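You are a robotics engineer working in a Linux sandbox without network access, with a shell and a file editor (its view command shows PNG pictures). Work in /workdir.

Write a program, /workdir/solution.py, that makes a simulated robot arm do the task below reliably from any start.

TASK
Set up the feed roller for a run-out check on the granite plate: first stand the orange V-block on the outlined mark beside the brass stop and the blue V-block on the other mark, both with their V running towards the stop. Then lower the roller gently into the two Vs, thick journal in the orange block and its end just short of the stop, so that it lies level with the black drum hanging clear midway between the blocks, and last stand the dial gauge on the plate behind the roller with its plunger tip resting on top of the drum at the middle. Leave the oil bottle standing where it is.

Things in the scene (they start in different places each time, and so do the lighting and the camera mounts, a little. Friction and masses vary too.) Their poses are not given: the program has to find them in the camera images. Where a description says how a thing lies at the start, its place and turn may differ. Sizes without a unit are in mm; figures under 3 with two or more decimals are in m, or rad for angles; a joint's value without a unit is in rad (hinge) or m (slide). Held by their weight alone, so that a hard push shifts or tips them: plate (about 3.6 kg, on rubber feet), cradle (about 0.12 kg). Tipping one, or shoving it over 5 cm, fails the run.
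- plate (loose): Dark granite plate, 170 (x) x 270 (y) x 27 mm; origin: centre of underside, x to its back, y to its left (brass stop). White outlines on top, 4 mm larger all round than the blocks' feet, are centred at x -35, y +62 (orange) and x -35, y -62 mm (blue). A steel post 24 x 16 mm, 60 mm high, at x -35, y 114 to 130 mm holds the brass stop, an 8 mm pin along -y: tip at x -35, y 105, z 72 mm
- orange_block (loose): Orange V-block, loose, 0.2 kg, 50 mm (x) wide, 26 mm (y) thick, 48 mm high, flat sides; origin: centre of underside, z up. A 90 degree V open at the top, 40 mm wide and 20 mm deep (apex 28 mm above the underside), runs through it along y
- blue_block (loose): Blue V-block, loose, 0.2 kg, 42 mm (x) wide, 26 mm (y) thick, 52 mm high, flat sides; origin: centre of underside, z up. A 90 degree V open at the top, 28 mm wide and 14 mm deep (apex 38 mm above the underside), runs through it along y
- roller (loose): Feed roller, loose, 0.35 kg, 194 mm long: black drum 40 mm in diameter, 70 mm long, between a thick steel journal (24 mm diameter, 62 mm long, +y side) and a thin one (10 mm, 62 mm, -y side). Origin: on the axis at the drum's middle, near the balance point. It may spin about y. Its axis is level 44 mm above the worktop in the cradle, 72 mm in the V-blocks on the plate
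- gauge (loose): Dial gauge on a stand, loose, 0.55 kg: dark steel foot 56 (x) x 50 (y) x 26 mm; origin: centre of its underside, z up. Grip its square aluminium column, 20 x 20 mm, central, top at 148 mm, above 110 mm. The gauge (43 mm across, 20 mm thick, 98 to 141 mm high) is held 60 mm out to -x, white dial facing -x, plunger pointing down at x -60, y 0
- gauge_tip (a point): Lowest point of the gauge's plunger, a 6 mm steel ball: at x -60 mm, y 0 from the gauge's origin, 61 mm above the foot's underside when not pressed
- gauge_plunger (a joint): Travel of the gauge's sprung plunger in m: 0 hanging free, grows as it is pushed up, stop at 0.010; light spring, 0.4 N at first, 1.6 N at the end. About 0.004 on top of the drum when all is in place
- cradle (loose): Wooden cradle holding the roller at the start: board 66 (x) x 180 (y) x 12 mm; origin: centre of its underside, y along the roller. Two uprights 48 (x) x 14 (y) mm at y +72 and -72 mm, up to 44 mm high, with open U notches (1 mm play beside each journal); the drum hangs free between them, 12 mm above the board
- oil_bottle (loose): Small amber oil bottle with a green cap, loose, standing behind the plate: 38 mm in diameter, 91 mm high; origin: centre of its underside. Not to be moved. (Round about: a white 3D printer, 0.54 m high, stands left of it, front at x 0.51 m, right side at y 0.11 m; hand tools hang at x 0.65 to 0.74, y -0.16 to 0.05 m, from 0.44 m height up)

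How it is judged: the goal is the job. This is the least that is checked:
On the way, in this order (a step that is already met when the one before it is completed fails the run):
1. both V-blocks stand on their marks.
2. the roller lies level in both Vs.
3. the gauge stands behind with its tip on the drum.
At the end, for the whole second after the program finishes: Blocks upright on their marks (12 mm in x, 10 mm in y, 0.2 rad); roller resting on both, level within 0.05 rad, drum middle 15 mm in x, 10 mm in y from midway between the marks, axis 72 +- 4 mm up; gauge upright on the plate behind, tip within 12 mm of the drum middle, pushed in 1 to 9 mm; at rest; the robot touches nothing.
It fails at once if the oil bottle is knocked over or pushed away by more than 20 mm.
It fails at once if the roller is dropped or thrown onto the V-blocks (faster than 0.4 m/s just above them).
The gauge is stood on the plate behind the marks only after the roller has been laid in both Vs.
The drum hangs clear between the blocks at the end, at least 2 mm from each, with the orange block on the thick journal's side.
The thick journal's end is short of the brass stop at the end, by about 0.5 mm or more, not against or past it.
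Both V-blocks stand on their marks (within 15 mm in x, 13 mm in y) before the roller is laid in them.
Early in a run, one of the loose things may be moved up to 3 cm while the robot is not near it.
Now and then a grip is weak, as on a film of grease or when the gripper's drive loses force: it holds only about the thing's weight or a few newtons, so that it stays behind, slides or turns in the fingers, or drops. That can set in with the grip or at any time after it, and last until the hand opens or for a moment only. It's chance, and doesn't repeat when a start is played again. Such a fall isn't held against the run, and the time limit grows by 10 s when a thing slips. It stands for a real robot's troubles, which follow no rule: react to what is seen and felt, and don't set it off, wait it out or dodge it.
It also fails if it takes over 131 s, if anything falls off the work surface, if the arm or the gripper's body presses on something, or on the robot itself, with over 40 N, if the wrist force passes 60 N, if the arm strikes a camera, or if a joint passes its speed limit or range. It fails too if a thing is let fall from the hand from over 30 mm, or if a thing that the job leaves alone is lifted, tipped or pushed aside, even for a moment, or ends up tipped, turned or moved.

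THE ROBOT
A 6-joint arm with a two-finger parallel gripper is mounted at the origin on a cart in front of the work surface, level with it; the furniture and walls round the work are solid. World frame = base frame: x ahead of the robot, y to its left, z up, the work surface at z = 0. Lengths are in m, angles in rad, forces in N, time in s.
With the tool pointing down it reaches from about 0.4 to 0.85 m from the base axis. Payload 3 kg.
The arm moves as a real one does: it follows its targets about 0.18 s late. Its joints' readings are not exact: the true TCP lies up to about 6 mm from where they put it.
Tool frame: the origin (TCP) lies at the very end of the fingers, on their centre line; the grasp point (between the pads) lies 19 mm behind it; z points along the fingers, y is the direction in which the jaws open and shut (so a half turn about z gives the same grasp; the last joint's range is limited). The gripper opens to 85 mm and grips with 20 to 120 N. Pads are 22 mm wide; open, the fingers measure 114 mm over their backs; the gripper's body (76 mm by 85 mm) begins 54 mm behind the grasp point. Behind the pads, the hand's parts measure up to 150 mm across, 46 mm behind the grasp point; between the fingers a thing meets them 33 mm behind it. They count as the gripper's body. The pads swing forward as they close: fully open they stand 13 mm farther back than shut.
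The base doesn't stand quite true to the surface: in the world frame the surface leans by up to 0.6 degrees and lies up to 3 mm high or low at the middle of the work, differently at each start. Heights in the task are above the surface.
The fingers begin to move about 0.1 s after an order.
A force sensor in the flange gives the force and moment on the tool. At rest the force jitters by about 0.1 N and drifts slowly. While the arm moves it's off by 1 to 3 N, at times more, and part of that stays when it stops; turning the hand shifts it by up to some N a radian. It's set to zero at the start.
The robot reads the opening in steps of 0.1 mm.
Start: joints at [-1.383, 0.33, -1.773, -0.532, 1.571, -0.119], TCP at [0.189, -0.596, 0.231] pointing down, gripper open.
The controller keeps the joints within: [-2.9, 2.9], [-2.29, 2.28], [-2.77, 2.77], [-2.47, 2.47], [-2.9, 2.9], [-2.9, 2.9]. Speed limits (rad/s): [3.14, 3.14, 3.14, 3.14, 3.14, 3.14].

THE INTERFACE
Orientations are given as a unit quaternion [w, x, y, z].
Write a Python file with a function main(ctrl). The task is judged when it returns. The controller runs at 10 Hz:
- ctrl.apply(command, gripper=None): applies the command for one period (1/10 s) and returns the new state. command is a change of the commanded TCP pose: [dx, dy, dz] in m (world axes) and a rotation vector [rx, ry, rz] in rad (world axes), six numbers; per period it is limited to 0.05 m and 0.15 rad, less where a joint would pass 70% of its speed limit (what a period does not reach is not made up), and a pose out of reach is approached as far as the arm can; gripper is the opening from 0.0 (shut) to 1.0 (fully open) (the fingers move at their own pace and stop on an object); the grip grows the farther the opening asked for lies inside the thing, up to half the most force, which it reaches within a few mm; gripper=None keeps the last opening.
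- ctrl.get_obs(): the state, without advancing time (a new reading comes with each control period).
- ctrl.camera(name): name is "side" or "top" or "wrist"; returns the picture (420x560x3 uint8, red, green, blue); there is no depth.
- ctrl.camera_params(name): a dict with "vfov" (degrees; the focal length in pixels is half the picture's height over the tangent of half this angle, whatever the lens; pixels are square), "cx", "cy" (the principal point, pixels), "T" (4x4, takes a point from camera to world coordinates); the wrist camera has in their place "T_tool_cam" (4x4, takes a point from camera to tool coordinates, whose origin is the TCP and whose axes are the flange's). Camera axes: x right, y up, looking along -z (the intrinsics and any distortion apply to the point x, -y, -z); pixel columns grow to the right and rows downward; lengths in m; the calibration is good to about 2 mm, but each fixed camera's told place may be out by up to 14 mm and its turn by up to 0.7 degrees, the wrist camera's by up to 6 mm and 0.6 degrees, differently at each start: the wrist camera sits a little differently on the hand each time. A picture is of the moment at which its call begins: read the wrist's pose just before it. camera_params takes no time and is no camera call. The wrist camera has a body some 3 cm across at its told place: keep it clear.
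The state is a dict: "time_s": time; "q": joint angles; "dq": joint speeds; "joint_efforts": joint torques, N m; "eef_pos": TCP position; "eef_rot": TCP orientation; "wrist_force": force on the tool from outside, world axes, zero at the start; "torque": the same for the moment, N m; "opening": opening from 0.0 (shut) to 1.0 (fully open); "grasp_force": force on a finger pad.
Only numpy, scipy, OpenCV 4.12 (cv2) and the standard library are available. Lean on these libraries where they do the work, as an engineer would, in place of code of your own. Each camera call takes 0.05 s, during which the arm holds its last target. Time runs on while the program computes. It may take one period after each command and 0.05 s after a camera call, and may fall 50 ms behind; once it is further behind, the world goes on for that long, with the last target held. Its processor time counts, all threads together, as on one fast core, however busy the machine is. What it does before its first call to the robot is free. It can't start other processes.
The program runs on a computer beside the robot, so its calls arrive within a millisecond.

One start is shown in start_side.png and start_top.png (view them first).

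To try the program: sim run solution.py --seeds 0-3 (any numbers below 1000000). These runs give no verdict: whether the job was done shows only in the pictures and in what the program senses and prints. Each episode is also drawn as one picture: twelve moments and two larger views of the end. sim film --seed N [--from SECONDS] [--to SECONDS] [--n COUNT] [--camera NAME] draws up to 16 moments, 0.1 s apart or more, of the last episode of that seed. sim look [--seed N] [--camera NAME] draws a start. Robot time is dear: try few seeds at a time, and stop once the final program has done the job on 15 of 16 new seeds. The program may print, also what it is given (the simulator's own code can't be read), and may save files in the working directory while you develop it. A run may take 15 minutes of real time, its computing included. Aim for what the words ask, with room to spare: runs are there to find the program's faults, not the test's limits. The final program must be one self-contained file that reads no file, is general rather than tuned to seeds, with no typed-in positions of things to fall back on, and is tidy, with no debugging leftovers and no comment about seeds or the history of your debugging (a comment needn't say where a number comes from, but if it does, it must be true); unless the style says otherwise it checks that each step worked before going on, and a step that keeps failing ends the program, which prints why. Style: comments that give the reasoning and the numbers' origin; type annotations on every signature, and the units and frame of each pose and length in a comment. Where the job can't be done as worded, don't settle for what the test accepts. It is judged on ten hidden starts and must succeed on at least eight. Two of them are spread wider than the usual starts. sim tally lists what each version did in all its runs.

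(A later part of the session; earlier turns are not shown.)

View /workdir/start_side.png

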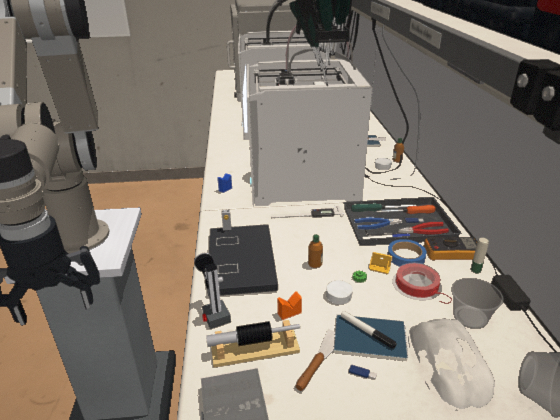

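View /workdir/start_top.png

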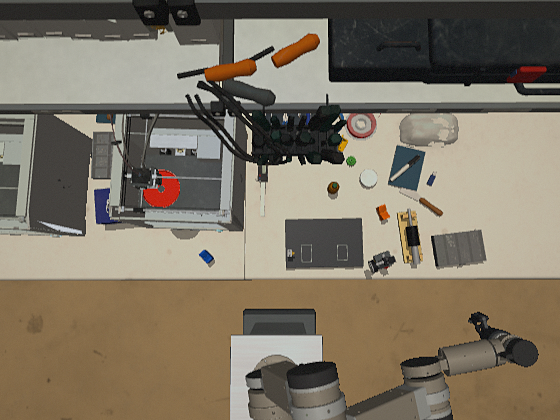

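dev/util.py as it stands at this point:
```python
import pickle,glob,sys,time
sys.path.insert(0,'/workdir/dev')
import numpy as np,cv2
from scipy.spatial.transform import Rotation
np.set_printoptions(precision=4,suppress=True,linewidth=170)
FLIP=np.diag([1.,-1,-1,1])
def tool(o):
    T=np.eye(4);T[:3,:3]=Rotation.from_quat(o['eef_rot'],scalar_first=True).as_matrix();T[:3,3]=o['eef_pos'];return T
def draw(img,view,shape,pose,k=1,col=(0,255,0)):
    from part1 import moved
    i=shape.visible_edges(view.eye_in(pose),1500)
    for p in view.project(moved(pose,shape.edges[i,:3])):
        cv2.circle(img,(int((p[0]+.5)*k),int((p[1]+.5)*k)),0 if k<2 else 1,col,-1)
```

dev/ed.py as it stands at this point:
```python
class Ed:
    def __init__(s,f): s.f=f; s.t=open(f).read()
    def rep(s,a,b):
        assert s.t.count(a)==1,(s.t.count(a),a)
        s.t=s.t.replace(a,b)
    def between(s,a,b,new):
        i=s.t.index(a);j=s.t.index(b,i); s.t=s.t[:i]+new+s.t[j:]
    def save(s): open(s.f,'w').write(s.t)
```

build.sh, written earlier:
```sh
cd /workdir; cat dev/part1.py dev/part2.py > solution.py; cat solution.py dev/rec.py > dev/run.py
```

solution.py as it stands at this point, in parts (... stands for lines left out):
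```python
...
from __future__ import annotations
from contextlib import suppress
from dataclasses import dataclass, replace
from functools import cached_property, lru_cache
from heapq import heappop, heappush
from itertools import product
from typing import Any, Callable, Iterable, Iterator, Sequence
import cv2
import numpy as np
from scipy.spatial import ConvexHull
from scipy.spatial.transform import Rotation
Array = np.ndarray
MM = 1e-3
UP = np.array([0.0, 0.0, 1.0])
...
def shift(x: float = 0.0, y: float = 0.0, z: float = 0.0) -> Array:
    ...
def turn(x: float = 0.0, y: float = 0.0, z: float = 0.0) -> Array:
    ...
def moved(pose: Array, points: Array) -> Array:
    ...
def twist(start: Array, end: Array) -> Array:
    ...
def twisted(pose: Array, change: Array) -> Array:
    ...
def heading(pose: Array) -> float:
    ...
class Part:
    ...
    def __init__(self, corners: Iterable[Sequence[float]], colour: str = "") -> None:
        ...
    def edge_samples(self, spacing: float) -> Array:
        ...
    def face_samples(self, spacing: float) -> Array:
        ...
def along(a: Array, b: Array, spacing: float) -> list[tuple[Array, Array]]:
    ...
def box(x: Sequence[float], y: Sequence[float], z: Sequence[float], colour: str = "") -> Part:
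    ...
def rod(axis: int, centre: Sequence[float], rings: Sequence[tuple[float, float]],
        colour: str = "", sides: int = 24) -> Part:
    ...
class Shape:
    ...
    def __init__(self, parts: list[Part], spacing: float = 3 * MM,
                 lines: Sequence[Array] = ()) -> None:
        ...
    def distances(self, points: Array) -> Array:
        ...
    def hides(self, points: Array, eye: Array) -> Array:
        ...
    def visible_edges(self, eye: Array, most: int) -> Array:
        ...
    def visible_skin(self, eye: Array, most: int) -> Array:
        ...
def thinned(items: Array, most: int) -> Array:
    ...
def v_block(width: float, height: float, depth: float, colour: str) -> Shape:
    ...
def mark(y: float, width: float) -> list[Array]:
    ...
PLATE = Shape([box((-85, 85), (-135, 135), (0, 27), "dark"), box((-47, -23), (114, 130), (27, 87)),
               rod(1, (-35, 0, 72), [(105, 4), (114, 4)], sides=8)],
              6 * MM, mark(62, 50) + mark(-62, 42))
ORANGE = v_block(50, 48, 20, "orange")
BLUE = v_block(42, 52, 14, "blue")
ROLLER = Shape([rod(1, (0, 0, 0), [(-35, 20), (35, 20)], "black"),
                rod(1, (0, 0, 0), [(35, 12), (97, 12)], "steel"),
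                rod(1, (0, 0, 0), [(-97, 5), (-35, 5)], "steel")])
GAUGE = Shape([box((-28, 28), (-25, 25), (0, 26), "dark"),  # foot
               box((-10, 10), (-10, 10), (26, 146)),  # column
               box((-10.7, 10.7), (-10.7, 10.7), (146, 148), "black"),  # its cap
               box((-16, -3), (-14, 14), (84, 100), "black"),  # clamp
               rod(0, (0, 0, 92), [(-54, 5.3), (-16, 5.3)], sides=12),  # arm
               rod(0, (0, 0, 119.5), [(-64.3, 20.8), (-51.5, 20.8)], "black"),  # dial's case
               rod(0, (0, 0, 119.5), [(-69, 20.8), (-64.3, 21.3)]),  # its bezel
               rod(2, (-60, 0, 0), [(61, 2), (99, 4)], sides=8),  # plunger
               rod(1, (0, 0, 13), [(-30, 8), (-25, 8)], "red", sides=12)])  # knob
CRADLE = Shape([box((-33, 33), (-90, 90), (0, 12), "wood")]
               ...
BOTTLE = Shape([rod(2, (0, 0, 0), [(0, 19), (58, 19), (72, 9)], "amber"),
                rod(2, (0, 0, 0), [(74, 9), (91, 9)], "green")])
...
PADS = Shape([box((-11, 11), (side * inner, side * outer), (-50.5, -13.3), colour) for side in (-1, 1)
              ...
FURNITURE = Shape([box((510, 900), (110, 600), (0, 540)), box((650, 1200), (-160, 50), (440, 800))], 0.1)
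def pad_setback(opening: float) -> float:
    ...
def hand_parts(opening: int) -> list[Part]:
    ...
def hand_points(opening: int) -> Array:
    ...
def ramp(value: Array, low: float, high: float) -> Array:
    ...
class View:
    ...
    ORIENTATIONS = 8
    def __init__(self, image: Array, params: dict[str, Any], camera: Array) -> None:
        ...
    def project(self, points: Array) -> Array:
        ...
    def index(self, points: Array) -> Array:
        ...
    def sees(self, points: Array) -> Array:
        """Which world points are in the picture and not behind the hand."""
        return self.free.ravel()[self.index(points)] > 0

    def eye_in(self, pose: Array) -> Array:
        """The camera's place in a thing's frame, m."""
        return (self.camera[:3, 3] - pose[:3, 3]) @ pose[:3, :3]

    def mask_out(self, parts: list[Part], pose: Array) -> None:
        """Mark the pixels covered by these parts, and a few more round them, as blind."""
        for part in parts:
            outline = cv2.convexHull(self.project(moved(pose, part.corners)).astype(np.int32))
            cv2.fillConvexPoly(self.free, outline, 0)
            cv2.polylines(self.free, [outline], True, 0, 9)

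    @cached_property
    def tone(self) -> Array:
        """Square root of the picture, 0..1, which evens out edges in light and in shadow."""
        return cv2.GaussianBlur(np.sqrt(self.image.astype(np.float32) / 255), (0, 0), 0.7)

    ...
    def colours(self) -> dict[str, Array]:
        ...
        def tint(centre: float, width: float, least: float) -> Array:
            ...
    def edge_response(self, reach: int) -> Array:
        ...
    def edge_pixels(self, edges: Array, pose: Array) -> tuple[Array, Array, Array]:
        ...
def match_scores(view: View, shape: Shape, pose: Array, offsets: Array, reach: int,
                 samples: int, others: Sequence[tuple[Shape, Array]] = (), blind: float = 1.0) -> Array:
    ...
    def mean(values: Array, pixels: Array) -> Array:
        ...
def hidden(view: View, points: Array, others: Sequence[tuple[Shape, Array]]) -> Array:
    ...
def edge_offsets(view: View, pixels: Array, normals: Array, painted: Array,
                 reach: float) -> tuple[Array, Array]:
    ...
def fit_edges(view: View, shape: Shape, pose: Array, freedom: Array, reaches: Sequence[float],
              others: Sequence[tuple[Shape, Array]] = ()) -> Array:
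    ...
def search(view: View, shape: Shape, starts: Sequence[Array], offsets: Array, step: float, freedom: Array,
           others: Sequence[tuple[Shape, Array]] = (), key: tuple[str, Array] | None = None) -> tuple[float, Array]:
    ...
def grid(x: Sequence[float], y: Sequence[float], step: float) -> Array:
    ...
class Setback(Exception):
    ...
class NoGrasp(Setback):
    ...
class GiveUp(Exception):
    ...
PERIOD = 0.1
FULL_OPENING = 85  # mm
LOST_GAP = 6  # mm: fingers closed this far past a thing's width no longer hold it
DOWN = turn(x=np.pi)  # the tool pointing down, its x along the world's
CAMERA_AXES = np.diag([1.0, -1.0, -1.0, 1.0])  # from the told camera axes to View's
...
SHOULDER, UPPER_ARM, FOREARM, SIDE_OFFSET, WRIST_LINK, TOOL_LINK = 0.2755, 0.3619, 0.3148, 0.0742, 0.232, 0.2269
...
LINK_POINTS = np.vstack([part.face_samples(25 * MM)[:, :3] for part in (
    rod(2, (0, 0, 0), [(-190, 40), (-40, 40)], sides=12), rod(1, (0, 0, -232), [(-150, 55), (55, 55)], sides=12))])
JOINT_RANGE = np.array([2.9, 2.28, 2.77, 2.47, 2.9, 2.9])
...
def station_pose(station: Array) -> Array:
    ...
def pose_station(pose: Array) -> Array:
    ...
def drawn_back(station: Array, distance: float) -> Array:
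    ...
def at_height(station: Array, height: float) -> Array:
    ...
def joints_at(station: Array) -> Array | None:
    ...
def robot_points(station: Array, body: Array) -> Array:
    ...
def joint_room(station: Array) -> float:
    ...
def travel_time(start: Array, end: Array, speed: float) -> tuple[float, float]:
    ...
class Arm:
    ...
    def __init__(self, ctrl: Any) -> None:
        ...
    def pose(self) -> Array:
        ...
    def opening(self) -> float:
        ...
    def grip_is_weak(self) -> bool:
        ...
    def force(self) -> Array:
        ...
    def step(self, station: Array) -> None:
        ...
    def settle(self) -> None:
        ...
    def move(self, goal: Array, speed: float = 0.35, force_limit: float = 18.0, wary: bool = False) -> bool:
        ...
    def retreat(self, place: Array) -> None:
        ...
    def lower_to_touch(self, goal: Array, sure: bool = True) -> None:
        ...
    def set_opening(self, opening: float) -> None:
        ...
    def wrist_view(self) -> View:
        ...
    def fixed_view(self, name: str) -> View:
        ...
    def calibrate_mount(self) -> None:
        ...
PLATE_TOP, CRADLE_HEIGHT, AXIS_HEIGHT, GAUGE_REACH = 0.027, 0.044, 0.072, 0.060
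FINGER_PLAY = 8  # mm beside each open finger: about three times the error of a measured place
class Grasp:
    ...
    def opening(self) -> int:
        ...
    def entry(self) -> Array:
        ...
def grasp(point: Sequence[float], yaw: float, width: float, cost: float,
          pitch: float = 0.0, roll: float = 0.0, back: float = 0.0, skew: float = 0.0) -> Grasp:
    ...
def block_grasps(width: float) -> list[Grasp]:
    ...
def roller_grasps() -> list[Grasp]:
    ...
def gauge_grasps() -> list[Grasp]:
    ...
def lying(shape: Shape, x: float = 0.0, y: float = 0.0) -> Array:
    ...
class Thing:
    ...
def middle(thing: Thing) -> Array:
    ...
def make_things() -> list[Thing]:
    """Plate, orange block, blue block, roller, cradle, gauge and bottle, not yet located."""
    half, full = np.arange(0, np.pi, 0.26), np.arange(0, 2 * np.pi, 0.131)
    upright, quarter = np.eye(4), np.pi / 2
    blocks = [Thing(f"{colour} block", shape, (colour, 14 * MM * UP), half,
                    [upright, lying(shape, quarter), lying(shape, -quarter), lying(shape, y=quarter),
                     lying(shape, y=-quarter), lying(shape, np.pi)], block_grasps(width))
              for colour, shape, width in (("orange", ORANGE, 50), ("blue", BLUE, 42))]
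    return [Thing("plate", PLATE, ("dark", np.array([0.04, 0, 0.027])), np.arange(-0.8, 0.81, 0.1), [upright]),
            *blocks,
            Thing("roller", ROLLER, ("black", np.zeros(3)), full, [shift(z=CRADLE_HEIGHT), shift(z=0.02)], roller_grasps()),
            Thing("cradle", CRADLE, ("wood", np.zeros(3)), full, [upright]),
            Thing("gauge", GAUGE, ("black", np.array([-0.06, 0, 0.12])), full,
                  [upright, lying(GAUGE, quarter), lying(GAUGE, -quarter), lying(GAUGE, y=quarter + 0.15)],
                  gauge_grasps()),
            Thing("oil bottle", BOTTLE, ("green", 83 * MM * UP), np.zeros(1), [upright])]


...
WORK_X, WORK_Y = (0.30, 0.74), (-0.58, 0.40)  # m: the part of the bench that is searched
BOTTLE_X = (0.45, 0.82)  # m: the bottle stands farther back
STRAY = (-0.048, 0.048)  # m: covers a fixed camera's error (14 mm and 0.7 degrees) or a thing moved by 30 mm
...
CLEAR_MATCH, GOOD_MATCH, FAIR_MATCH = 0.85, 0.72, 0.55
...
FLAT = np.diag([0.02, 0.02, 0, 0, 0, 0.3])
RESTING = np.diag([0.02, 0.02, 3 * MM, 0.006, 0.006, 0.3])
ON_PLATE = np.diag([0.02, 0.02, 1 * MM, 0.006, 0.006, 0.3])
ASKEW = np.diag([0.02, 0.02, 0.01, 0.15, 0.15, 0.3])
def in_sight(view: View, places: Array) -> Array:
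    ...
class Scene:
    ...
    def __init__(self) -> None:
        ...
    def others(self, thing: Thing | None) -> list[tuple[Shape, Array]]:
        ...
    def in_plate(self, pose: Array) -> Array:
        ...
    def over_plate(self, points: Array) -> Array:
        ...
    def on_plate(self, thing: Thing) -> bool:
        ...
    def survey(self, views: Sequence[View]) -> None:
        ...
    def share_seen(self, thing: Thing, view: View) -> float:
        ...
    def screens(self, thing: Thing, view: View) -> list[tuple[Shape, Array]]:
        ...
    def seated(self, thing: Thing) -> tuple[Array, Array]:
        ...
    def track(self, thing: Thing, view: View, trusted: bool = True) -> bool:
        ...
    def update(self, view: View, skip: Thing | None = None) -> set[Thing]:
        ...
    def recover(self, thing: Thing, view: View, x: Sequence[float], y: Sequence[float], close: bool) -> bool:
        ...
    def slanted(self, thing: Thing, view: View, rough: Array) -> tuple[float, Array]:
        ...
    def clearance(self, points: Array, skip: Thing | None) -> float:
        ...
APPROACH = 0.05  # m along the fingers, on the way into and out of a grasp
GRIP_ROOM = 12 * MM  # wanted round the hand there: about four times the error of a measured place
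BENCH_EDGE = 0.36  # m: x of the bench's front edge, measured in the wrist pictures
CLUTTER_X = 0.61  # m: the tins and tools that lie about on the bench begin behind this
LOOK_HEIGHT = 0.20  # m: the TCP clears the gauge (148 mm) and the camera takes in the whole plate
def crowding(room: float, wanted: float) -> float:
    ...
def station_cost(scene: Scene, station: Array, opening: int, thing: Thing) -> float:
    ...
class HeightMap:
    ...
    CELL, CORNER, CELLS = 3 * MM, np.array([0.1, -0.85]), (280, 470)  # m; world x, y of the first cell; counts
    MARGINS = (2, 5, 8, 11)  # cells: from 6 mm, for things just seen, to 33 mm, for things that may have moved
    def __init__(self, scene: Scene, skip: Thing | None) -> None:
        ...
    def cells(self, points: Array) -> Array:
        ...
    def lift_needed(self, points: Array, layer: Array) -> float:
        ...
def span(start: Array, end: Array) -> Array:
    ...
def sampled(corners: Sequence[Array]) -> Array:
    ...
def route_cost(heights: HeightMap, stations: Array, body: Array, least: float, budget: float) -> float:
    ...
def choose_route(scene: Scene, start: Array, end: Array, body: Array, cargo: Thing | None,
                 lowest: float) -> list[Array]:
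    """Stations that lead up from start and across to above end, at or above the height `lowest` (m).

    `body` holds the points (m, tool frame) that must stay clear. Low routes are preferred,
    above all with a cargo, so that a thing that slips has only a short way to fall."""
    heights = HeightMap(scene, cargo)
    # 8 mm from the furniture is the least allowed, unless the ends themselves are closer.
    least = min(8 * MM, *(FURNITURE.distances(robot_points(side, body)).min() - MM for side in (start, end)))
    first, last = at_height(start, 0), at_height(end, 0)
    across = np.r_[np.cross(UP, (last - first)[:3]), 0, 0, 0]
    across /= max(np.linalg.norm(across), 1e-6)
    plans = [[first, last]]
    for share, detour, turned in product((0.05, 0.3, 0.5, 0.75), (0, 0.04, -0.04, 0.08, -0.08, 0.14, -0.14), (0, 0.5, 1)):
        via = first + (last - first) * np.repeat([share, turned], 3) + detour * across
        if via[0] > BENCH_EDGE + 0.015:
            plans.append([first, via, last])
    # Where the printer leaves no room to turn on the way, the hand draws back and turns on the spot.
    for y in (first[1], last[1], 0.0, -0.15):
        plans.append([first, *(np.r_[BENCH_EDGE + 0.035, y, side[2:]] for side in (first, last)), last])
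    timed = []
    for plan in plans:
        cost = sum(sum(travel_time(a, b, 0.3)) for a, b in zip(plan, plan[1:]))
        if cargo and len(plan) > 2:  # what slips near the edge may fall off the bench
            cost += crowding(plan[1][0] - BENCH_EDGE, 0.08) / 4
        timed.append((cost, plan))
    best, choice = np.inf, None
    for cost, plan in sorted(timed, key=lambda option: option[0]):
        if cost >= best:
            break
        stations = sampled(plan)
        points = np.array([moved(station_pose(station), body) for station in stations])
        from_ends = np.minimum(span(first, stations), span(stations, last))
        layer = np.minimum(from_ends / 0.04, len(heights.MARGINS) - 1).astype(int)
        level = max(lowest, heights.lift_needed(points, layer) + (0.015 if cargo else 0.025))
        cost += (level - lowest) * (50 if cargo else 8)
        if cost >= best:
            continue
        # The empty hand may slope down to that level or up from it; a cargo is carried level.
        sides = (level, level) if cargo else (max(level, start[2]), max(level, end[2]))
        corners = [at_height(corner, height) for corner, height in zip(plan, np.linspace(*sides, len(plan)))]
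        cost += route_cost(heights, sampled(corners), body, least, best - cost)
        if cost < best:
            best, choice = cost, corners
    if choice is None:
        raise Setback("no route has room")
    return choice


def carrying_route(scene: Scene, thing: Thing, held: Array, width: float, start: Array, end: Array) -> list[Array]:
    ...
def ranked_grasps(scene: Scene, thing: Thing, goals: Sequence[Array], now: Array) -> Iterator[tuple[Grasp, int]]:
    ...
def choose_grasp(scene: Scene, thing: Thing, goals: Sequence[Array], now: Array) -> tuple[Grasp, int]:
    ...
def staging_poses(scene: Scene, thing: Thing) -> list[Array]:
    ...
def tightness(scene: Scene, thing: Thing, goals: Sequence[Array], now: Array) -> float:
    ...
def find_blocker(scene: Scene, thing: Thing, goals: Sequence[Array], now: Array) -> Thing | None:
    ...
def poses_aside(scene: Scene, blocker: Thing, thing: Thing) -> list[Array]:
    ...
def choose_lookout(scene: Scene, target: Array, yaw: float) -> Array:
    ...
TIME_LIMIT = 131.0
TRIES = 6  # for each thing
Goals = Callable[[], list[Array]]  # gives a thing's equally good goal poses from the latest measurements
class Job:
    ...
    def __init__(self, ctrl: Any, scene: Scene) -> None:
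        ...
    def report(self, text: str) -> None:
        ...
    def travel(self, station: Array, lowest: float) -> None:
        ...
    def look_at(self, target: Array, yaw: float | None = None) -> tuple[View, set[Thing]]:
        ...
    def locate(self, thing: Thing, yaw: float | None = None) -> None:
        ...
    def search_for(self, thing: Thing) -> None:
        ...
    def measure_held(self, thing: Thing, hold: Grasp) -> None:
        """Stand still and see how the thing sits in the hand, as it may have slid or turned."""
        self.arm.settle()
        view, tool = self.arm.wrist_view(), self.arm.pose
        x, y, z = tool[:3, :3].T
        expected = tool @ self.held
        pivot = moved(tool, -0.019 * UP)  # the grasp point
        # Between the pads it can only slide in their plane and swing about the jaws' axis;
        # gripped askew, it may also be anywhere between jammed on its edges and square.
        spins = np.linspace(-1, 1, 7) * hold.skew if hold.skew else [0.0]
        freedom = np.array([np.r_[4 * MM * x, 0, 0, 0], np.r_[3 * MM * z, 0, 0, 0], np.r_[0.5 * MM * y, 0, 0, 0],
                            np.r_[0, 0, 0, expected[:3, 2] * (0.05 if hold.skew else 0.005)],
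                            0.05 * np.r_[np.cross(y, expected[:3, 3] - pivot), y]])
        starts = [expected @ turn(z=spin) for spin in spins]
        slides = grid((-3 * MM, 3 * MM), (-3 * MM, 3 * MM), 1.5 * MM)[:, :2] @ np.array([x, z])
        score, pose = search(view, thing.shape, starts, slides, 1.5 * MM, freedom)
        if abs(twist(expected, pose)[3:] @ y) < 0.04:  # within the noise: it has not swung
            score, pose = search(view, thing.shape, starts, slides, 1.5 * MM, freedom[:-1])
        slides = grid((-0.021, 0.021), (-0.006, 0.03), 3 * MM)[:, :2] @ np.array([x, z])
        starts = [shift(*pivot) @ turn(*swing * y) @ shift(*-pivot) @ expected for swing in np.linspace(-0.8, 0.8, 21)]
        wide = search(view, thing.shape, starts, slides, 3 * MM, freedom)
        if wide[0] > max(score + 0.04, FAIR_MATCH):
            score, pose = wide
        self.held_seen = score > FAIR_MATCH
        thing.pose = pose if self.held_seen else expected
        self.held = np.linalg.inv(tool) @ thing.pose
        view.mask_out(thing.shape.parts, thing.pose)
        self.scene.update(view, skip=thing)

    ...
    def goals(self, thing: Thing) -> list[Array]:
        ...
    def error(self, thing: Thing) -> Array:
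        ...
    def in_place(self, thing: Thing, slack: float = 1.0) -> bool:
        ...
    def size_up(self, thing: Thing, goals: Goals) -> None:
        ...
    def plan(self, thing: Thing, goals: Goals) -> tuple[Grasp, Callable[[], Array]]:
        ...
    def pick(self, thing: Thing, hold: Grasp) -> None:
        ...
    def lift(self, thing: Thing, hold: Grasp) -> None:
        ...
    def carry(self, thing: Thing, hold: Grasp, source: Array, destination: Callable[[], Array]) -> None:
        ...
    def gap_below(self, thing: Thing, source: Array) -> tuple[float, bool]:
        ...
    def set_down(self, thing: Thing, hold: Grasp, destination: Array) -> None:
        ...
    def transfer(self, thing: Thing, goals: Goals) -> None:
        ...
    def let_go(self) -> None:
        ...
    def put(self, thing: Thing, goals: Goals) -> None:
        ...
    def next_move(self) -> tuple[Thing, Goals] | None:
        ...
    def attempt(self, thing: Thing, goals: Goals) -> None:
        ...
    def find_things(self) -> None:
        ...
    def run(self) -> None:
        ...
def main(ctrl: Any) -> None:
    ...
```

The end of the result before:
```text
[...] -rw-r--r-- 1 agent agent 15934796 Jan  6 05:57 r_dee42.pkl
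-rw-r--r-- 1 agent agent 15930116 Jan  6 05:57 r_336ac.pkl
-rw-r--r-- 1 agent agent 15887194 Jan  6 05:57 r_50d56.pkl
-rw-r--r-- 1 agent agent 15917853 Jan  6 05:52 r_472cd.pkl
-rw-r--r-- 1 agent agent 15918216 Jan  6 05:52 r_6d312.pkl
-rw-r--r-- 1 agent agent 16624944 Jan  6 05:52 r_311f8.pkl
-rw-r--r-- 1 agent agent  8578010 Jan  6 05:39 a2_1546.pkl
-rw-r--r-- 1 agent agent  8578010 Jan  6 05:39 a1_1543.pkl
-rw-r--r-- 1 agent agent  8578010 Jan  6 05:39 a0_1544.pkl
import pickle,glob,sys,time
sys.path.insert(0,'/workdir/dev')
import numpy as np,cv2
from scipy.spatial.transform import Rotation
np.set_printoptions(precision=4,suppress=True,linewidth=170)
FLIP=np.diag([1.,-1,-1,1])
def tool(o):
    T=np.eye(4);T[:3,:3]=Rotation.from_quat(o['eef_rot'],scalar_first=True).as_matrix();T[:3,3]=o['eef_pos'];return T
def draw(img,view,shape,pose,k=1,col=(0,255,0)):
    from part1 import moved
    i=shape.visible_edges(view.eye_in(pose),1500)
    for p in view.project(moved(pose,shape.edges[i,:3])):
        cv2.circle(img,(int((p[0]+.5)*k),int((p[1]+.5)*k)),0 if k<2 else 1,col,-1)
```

```bash
cd /workdir; cat > dev/t12.py <<'E'
from util import *
sys.path.insert(0,'/workdir')
import solution as S
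keyc={'ORANGE':'orange','BLUE':'blue','ROLLER':'black','GAUGE':'black'}
def cover(v,shape,p,c):
    m=np.zeros(v.free.shape,np.uint8)
    for part in shape.parts:
        if part.colour==c: cv2.fillConvexPoly(m,cv2.convexHull(v.project(S.moved(p,part.corners)).astype(np.int32)),1)
    return (m*v.free*v.colours[c]).sum(),(m*v.free).sum()
n=0
for f in sorted(glob.glob('dev/data/r_*.pkl')):
    log,IM,EV=pickle.load(open(f,'rb'))
    for k,e in enumerate(EV):
        if e[0]=='call' and e[2]=='measure_held':
            s=[]
            for x in EV[k+1:k+4]:
                if x[0]!='search': break
                s.append(x)
                if x[6]==21: break
            if not s or s[-1][6]!=21: continue
            n+=1
            a,b=s[-2],s[-1]; d=S.twist(a[4],b[4])
            if (np.linalg.norm(d[:3])>.004 or np.linalg.norm(d[3:])>.1) and b[3]>a[3]-.08:
                nm,o,im,par=IM[a[1]]; v=S.View(im,par,a[5]); v.mask_out(S.hand_parts(round(85*o['opening'])),tool(o))
                sh=getattr(S,a[2])
                print(f[-9:-4],f'{e[1]:.1f}',a[2],f'near {a[3]:.2f} wide {b[3]:.2f}',(d*np.r_[1e3,1e3,1e3,1,1,1]).round(1),'gf',round(o['grasp_force']),np.round(cover(v,sh,a[4],keyc[a[2]])),np.round(cover(v,sh,b[4],keyc[a[2]])))
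print(n)
E
python3 dev/t12.py
```

```text
09ee0 32.3 BLUE near 0.81 wide 0.79 [-14.8   0.9 -32.7   0.    0.4  -0. ] gf 59 [9314. 9358.] [6310. 6441.]
0f4fd 31.6 BLUE near 0.81 wide 0.82 [ 13.3 -11.4 -26.3  -0.3  -0.4  -0. ] gf 59 [8844. 8917.] [6749. 6881.]
0f4fd 36.9 BLUE near 0.81 wide 0.83 [-17.5  -0.4 -26.2  -0.    0.5  -0. ] gf 59 [8874. 8917.] [6768. 6881.]
0f4fd 48.2 ROLLER near 0.77 wide 0.70 [ -4.9   0.7 -19.3   0.   -0.    0. ] gf 61 [14173. 15958.] [13401. 15202.]
4d6e2 11.6 ORANGE near 0.81 wide 0.82 [ -4.2 -10.4 -24.1  -0.4   0.2  -0. ] gf 62 [13013. 13267.] [7569. 7849.]
4d6e2 26.6 BLUE near 0.83 wide 0.76 [ -0.6  -7.9 -28.1  -0.3   0.   -0. ] gf 59 [8508. 8618.] [6198. 6710.]
4d6e2 30.6 BLUE near 0.82 wide 0.74 [-10.9  -0.2 -26.6  -0.    0.3  -0. ] gf 59 [8571. 8651.] [6273. 6352.]
61eeb 13.6 ORANGE near 0.83 wide 0.81 [ -6.7 -11.  -26.6  -0.3   0.2  -0. ] gf 63 [13819. 14045.] [7861. 8088.]
61eeb 16.1 ORANGE near 0.83 wide 0.81 [ -1.5 -13.3 -27.8  -0.4   0.    0. ] gf 62 [13847. 14052.] [7868. 8044.]
61eeb 27.0 BLUE near 0.81 wide 0.83 [-0.4 -2.2 -4.4 -0.1  0.  -0. ] gf 59 [9538. 9644.] [9526. 9614.]
61eeb 64.4 GAUGE near 0.85 wide 0.80 [ -1.2   1.5 -10.1   0.    0.   -0. ] gf 61 [4267. 4710.] [4452. 4984.]
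61eeb 67.5 GAUGE near 0.39 wide 0.53 [-32.2   3.  -28.1   0.    0.2  -0. ] gf 64 [4507. 4845.] [3368. 3565.]
7442f 10.6 ORANGE near 0.80 wide 0.81 [-10.2  -8.3 -29.1  -0.2   0.3   0. ] gf 62 [12532. 12752.] [7283. 7496.]
7442f 12.1 ORANGE near 0.81 wide 0.79 [ -7.3  -8.9 -24.9  -0.3   0.2   0. ] gf 62 [12489. 12753.] [7380. 7603.]
7442f 24.9 BLUE near 0.73 wide 0.78 [ -9.1  -9.1 -28.2  -0.3   0.3  -0. ] gf 61 [11239. 11369.] [6272. 6428.]
7442f 25.3 BLUE near 0.80 wide 0.85 [ -3.4  -3.4 -11.6   0.   -0.    0. ] gf 61 [6139. 6278.] [5695. 5782.]
7442f 33.9 BLUE near 0.75 wide 0.74 [ -7.4  -7.5 -22.6  -0.3   0.3   0. ] gf 61 [11217. 11354.] [6484. 6690.]
7442f 35.4 BLUE near 0.74 wide 0.78 [ -5.8 -10.9 -27.2  -0.3   0.2   0. ] gf 61 [11208. 11351.] [6281. 6454.]
7442f 47.2 ROLLER near 0.82 wide 0.76 [-0.6 -0.3  0.7  0.  -0.1 -0. ] gf 60 [14498. 15630.] [14467. 15626.]
7442f 69.7 GAUGE near 0.83 wide 0.78 [  0.5  -2.7 -12.9  -0.   -0.   -0. ] gf 60 [3641. 3838.] [3479. 3819.]
7442f 89.1 GAUGE near 0.77 wide 0.78 [ 0.2  0.3 -4.  -0.  -0.   0. ] gf 59 [3685. 3978.] [3727. 4056.]
87df3 26.1 BLUE near 0.80 wide 0.75 [  1.7 -10.5 -23.2  -0.4  -0.1  -0. ] gf 61 [10681. 10849.] [6188. 6436.]
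87df3 29.7 BLUE near 0.82 wide 0.80 [  2.  -12.4 -27.7  -0.4  -0.1  -0. ] gf 61 [10673. 10841.] [5999. 6199.]
88f04 14.9 ORANGE near 0.70 wide 0.83 [ -2.7   2.4 -11.3  -0.   -0.   -0. ] gf 11 [8481. 9163.] [8425. 8889.]
88f04 15.1 ORANGE near 0.70 wide 0.83 [ -2.6   2.4 -11.1  -0.   -0.   -0. ] gf 12 [8463. 9163.] [8417. 8899.]
88f04 88.7 ROLLER near 0.71 wide 0.69 [ -4.1   2.4 -11.3  -0.   -0.    0. ] gf 61 [14216. 15999.] [13741. 15082.]
c8a79 14.2 ORANGE near 0.86 wide 0.80 [ -0.6 -12.5 -26.7  -0.4   0.   -0. ] gf 62 [13156. 13365.] [7618. 7829.]
c8a79 29.1 BLUE near 0.80 wide 0.72 [-10.5  -3.4 -26.8  -0.1   0.3  -0. ] gf 21 [9073. 9182.] [6635. 6790.]
c8a79 29.3 BLUE near 0.80 wide 0.72 [-10.5  -3.4 -26.9  -0.1   0.3  -0. ] gf 21 [9073. 9182.] [6636. 6790.]
c8a79 39.9 BLUE near 0.79 wide 0.76 [ -4.5  -1.5 -10.7  -0.    0.1  -0. ] gf 50 [8637. 8747.] [8584. 8659.]
c8a79 51.1 BLUE near 0.79 wide 0.75 [ -4.7  -1.5 -11.   -0.    0.1  -0. ] gf 59 [8698. 8824.] [8601. 8694.]
c8a79 53.3 BLUE near 0.80 wide 0.72 [-10.9  -0.2 -25.7  -0.    0.4  -0. ] gf 59 [8717. 8801.] [6542. 6670.]
c8a79 63.4 ROLLER near 0.73 wide 0.65 [ -6.8   0.4 -23.9  -0.   -0.    0. ] gf 60 [15712. 17279.] [14473. 15927.]
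ca0ce 15.3 ORANGE near 0.82 wide 0.78 [  9.9  -2.8 -21.9  -0.1  -0.4  -0. ] gf 62 [11792. 12056.] [7227. 7469.]
ca0ce 19.0 ORANGE near 0.84 wide 0.78 [  0.2 -11.2 -26.3  -0.4  -0.   -0. ] gf 62 [11687. 12031.] [7019. 7524.]
ca0ce 31.8 BLUE near 0.83 wide 0.76 [ -4.5  -9.9 -23.5  -0.4   0.2  -0. ] gf 61 [10834. 11012.] [6152. 6402.]
ca0ce 33.8 BLUE near 0.84 wide 0.79 [  0.3 -13.1 -28.7  -0.4  -0.   -0. ] gf 61 [10897. 11012.] [5999. 6163.]
dee42 43.4 ROLLER near 0.68 wide 0.65 [ -6.3  -0.5 -19.6   0.   -0.    0. ] gf 61 [14241. 15533.] [13510. 14305.]
e13e3 11.3 ORANGE near 0.79 wide 0.83 [-12.9   4.9 -27.8   0.2   0.4   0. ] gf 62 [12141. 12337.] [6995. 7180.]
e13e3 13.8 ORANGE near 0.80 wide 0.81 [ -1.   13.3 -26.9   0.4   0.    0. ] gf 62 [12189. 12340.] [7048. 7226.]
e13e3 27.1 BLUE near 0.74 wide 0.79 [ -3.9  13.1 -27.5   0.4   0.1   0. ] gf 61 [11093. 11228.] [6028. 6176.]
e13e3 39.0 BLUE near 0.74 wide 0.80 [ -3.8  13.  -27.2   0.4   0.1   0. ] gf 61 [11089. 11229.] [6034. 6201.]
e13e3 39.4 BLUE near 0.79 wide 0.74 [  0.    0.5 -11.3  -0.1  -0.   -0. ] gf 61 [5948. 6107.] [5583. 6369.]
e13e3 50.6 BLUE near 0.74 wide 0.80 [ -3.9  13.1 -27.3   0.4   0.1   0. ] gf 61 [11091. 11229.] [6032. 6198.]
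e13e3 62.8 BLUE near 0.75 wide 0.79 [ -4.2  12.8 -27.2   0.4   0.1   0. ] gf 61 [11074. 11207.] [6006. 6170.]
e13e3 63.2 BLUE near 0.77 wide 0.82 [ -1.9   5.6 -13.1   0.    0.    0. ] gf 61 [5984. 6140.] [5509. 5611.]
e13e3 74.6 BLUE near 0.84 wide 0.78 [ -2.6   7.3 -28.8   0.2   0.1   0. ] gf 61 [9769. 9980.] [5896. 5993.]
e92e2 10.9 ORANGE near 0.82 wide 0.79 [-11.    5.6 -26.5   0.2   0.4  -0. ] gf 62 [11765. 11951.] [6920. 7103.]
e92e2 12.4 ORANGE near 0.86 wide 0.80 [ -8.5   8.7 -26.    0.3   0.3  -0. ] gf 62 [11729. 11891.] [6885. 7083.]
f21a9 11.5 ORANGE near 0.83 wide 0.80 [-10.8   7.1 -28.2   0.2   0.3  -0. ] gf 37 [11437. 11610.] [6646. 6810.]
f21a9 11.9 ORANGE near 0.84 wide 0.79 [-10.1   6.7 -26.1   0.2   0.3  -0. ] gf 37 [11407. 11557.] [6749. 6926.]
f21a9 21.5 ORANGE near 0.82 wide 0.81 [-10.7   7.2 -28.1   0.2   0.3   0. ] gf 62 [11529. 11618.] [6721. 6932.]
f21a9 23.9 ORANGE near 0.76 wide 0.80 [ -1.6  12.3 -26.6   0.4   0.1  -0. ] gf 62 [11583. 11728.] [6856. 7035.]
f21a9 36.1 BLUE near 0.79 wide 0.73 [  0.3   9.5 -22.3   0.3  -0.    0. ] gf 59 [7072. 7162.] [5912. 6050.]
f21a9 39.7 BLUE near 0.83 wide 0.82 [ 3.8  0.5 -8.3  0.  -0.1  0. ] gf 59 [7139. 7187.] [7136. 7243.]
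f21a9 67.9 GAUGE near 0.84 wide 0.79 [ 0.5  1.3 -8.2 -0.   0.  -0. ] gf 60 [3127. 3479.] [3078. 3496.]
f99a5 14.0 ORANGE near 0.86 wide 0.84 [  5.2 -22.8 -19.8  -0.7  -0.1  -0. ] gf 62 [13175. 13385.] [7342. 7530.]
f99a5 18.0 ORANGE near 0.86 wide 0.83 [  3.  -21.  -17.8  -0.7  -0.1  -0. ] gf 62 [13176. 13417.] [7479. 7706.]
f99a5 31.3 BLUE near 0.87 wide 0.81 [-1.8 -1.5 -8.2  0.  -0.  -0. ] gf 59 [7779. 7900.] [7732. 7795.]
f99a5 33.9 BLUE near 0.87 wide 0.84 [-1.4 -0.2 -5.9  0.  -0.  -0. ] gf 59 [7836. 7873.] [7813. 7858.]
f99a5 45.1 ORANGE near 0.81 wide 0.79 [  1.4 -11.8 -25.6  -0.4  -0.    0. ] gf 62 [11993. 12206.] [7212. 7430.]
f99a5 46.1 ORANGE near 0.81 wide 0.80 [  1.6 -12.5 -27.4  -0.4  -0.1   0. ] gf 62 [11984. 12193.] [7159. 7351.]
f99a5 73.2 GAUGE near 0.74 wide 0.66 [ 2.   0.5 -6.7  0.  -0.1 -0. ] gf 61 [3259. 3596.] [3103. 4052.]
f99a5 77.5 GAUGE near 0.80 wide 0.78 [-1.2 -0.2 -3.9 -0.   0.  -0. ] gf 61 [3195. 3674.] [3135. 3691.]
140
```

```bash
cd /workdir; cat > /tmp/e.py <<'E'
import sys;sys.path.insert(0,'dev'); from ed import Ed
e=Ed('dev/part1.py')
e.rep('''    def mask_out(self, parts: list[Part], pose: Array) -> None:
        """Mark the pixels covered by these parts, and a few more round them, as blind."""
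        for part in parts:
            outline = cv2.convexHull(self.project(moved(pose, part.corners)).astype(np.int32))
            cv2.fillConvexPoly(self.free, outline, 0)
            cv2.polylines(self.free, [outline], True, 0, 9)
''','''    def outline(self, part: Part, pose: Array) -> Array:
        """The pixel polygon that a part covers."""
        return cv2.convexHull(self.project(moved(pose, part.corners)).astype(np.int32))

    def mask_out(self, parts: list[Part], pose: Array) -> None:
        """Mark the pixels covered by these parts, and a few more round them, as blind."""
        for part in parts:
            outline = self.outline(part, pose)
            cv2.fillConvexPoly(self.free, outline, 0)
            cv2.polylines(self.free, [outline], True, 0, 9)

    def area_explained(self, shape: Shape, pose: Array, colour: str) -> float:
        """How many pixels of a colour (at least 1) lie within the shape's parts of that colour."""
        within = np.zeros_like(self.free)
        for part in shape.parts:
            if part.colour == colour:
                cv2.fillConvexPoly(within, self.outline(part, pose), 1)
        return max(1.0, float((within * self.free * self.colours[colour]).sum()))
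''')
e.save()
e=Ed('dev/part2.py')
e.rep('''        slides = grid((-0.021, 0.021), (-0.006, 0.03), 3 * MM)[:, :2] @ np.array([x, z])
        starts = [shift(*pivot) @ turn(*swing * y) @ shift(*-pivot) @ expected for swing in np.linspace(-0.8, 0.8, 21)]
        wide = search(view, thing.shape, starts, slides, 3 * MM, freedom)
        if wide[0] > max(score + 0.04, FAIR_MATCH):
            score, pose = wide
''','''        starts = [shift(*pivot) @ turn(*swing * y) @ shift(*-pivot) @ expected for swing in np.linspace(-0.8, 0.8, 21)]
        for depths in ((-0.006, 0.015), (0.018, 0.03)):
            slides = grid((-0.021, 0.021), depths, 3 * MM)[:, :2] @ np.array([x, z])
            slid_score, slid = search(view, thing.shape, starts, slides, 3 * MM, freedom)
            # A pose that is too deep looks smaller and can fit well inside the thing's own patch of
            # colour, so it counts only by the share of that patch which it explains.
            area, slid_area = (view.area_explained(thing.shape, guess, thing.key[0]) for guess in (pose, slid))
            if slid_score > FAIR_MATCH and slid_score * min(1.0, slid_area / area) > score + 0.04:
                score, pose = slid_score, slid
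''')
e.rep('''    for share, detour, turned in product((0.05, 0.3, 0.5, 0.75), (0, 0.04, -0.04, 0.08, -0.08, 0.14, -0.14), (0, 0.5, 1)):
''','''    detours = (0, 0.04, -0.04, 0.08, -0.08, 0.14, -0.14)  # m to the side
    for share, detour, turned in product((0.05, 0.3, 0.5, 0.75), detours, (0, 0.5, 1)):
''')
e.rep('''            Thing("roller", ROLLER, ("black", np.zeros(3)), full, [shift(z=CRADLE_HEIGHT), shift(z=0.02)], roller_grasps()),
''','''            Thing("roller", ROLLER, ("black", np.zeros(3)), full, [shift(z=CRADLE_HEIGHT), shift(z=0.02)],
                  roller_grasps()),
''')
e.save()
E
python3 /tmp/e.py; sh dev/build.sh; awk 'length>120' solution.py
cat > dev/t13.py <<'E'
from util import *
sys.path.insert(0,'/workdir')
import solution as S, types
n=0;T=[]
for f in sorted(glob.glob('dev/data/r_*.pkl')):
    log,IM,EV=pickle.load(open(f,'rb')); 
    for k,e in enumerate(EV):
        if e[0]=='call' and e[2]=='measure_held' and EV[k+1][0]=='search':
            a=EV[k+1]
            if a[6]!=1: continue
            nm,o,im,par=IM[a[1]]; v=S.View(im,par,a[5]); v.mask_out(S.hand_parts(round(85*o['opening'])),tool(o))
            j=S.Job.__new__(S.Job); j.scene=types.SimpleNamespace(update=lambda *a,**k:0)
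            j.arm=types.SimpleNamespace(settle=lambda:0,wrist_view=lambda:v,pose=tool(o))
            th=[t for t in S.make_things() if t.name==e[3][0]][0]
            j.held=np.linalg.inv(tool(o))@a[7]; t=time.process_time()
            j.measure_held(th,types.SimpleNamespace(skew=0)); T.append(time.process_time()-t)
            d=S.twist(a[7],th.pose); n+=1
            if np.linalg.norm(d[:3])>.004 or np.linalg.norm(d[3:])>.06 or not j.held_seen: print(f[-9:-4],f'{e[1]:.1f}',th.name,(d*np.r_[1e3,1e3,1e3,1,1,1]).round(2),j.held_seen,round(o['grasp_force']))
print(n,np.mean(T),np.max(T))
E
python3 dev/t13.py
```

```text
0efb8 44.0 roller [-0.23  0.08  4.36  0.05 -0.   -0.  ] True 61
50d56 37.0 roller [-1.3   0.57 -8.75 -0.    0.    0.  ] True 27
5ec5d 12.7 orange block [ 0.03 -0.25 -9.82  0.   -0.   -0.  ] True 15
61eeb 67.5 gauge [ 0. -0.  0.  0.  0.  0.] False 64
61eeb 74.6 gauge [ 0.79 -0.26 -6.51  0.    0.    0.  ] True 60
6d312 13.1 orange block [-0.34  1.74 -3.6   0.   -0.   -0.  ] True 67
6d312 56.1 gauge [-0.32 -0.85  5.29 -0.   -0.   -0.  ] True 59
6d312 59.3 gauge [-1.08 -0.18  4.01  0.    0.    0.  ] True 59
7442f 37.1 blue block [-0.05 -0.08 -4.63 -0.03  0.    0.  ] True 65
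88f04 14.9 orange block [ -1.85   1.54 -14.06  -0.    -0.    -0.  ] True 11
88f04 15.1 orange block [ -1.75   1.55 -14.66  -0.01  -0.01  -0.  ] True 12
88f04 25.7 orange block [ -2.15  -2.71 -12.7   -0.01   0.01  -0.  ] True 5
88f04 25.9 orange block [-0.99 -1.35 -8.57 -0.04  0.03  0.  ] True 5
a7731 54.8 gauge [-0.25  0.56 -9.13 -0.   -0.    0.  ] True 16
ca0ce 15.3 orange block [ 1.98 -0.55 -3.76  0.    0.   -0.  ] True 62
dee42 43.4 roller [-1.51 -0.34 -3.82  0.    0.   -0.  ] True 61
290 0.08361696953448271 0.1129625230000002
```

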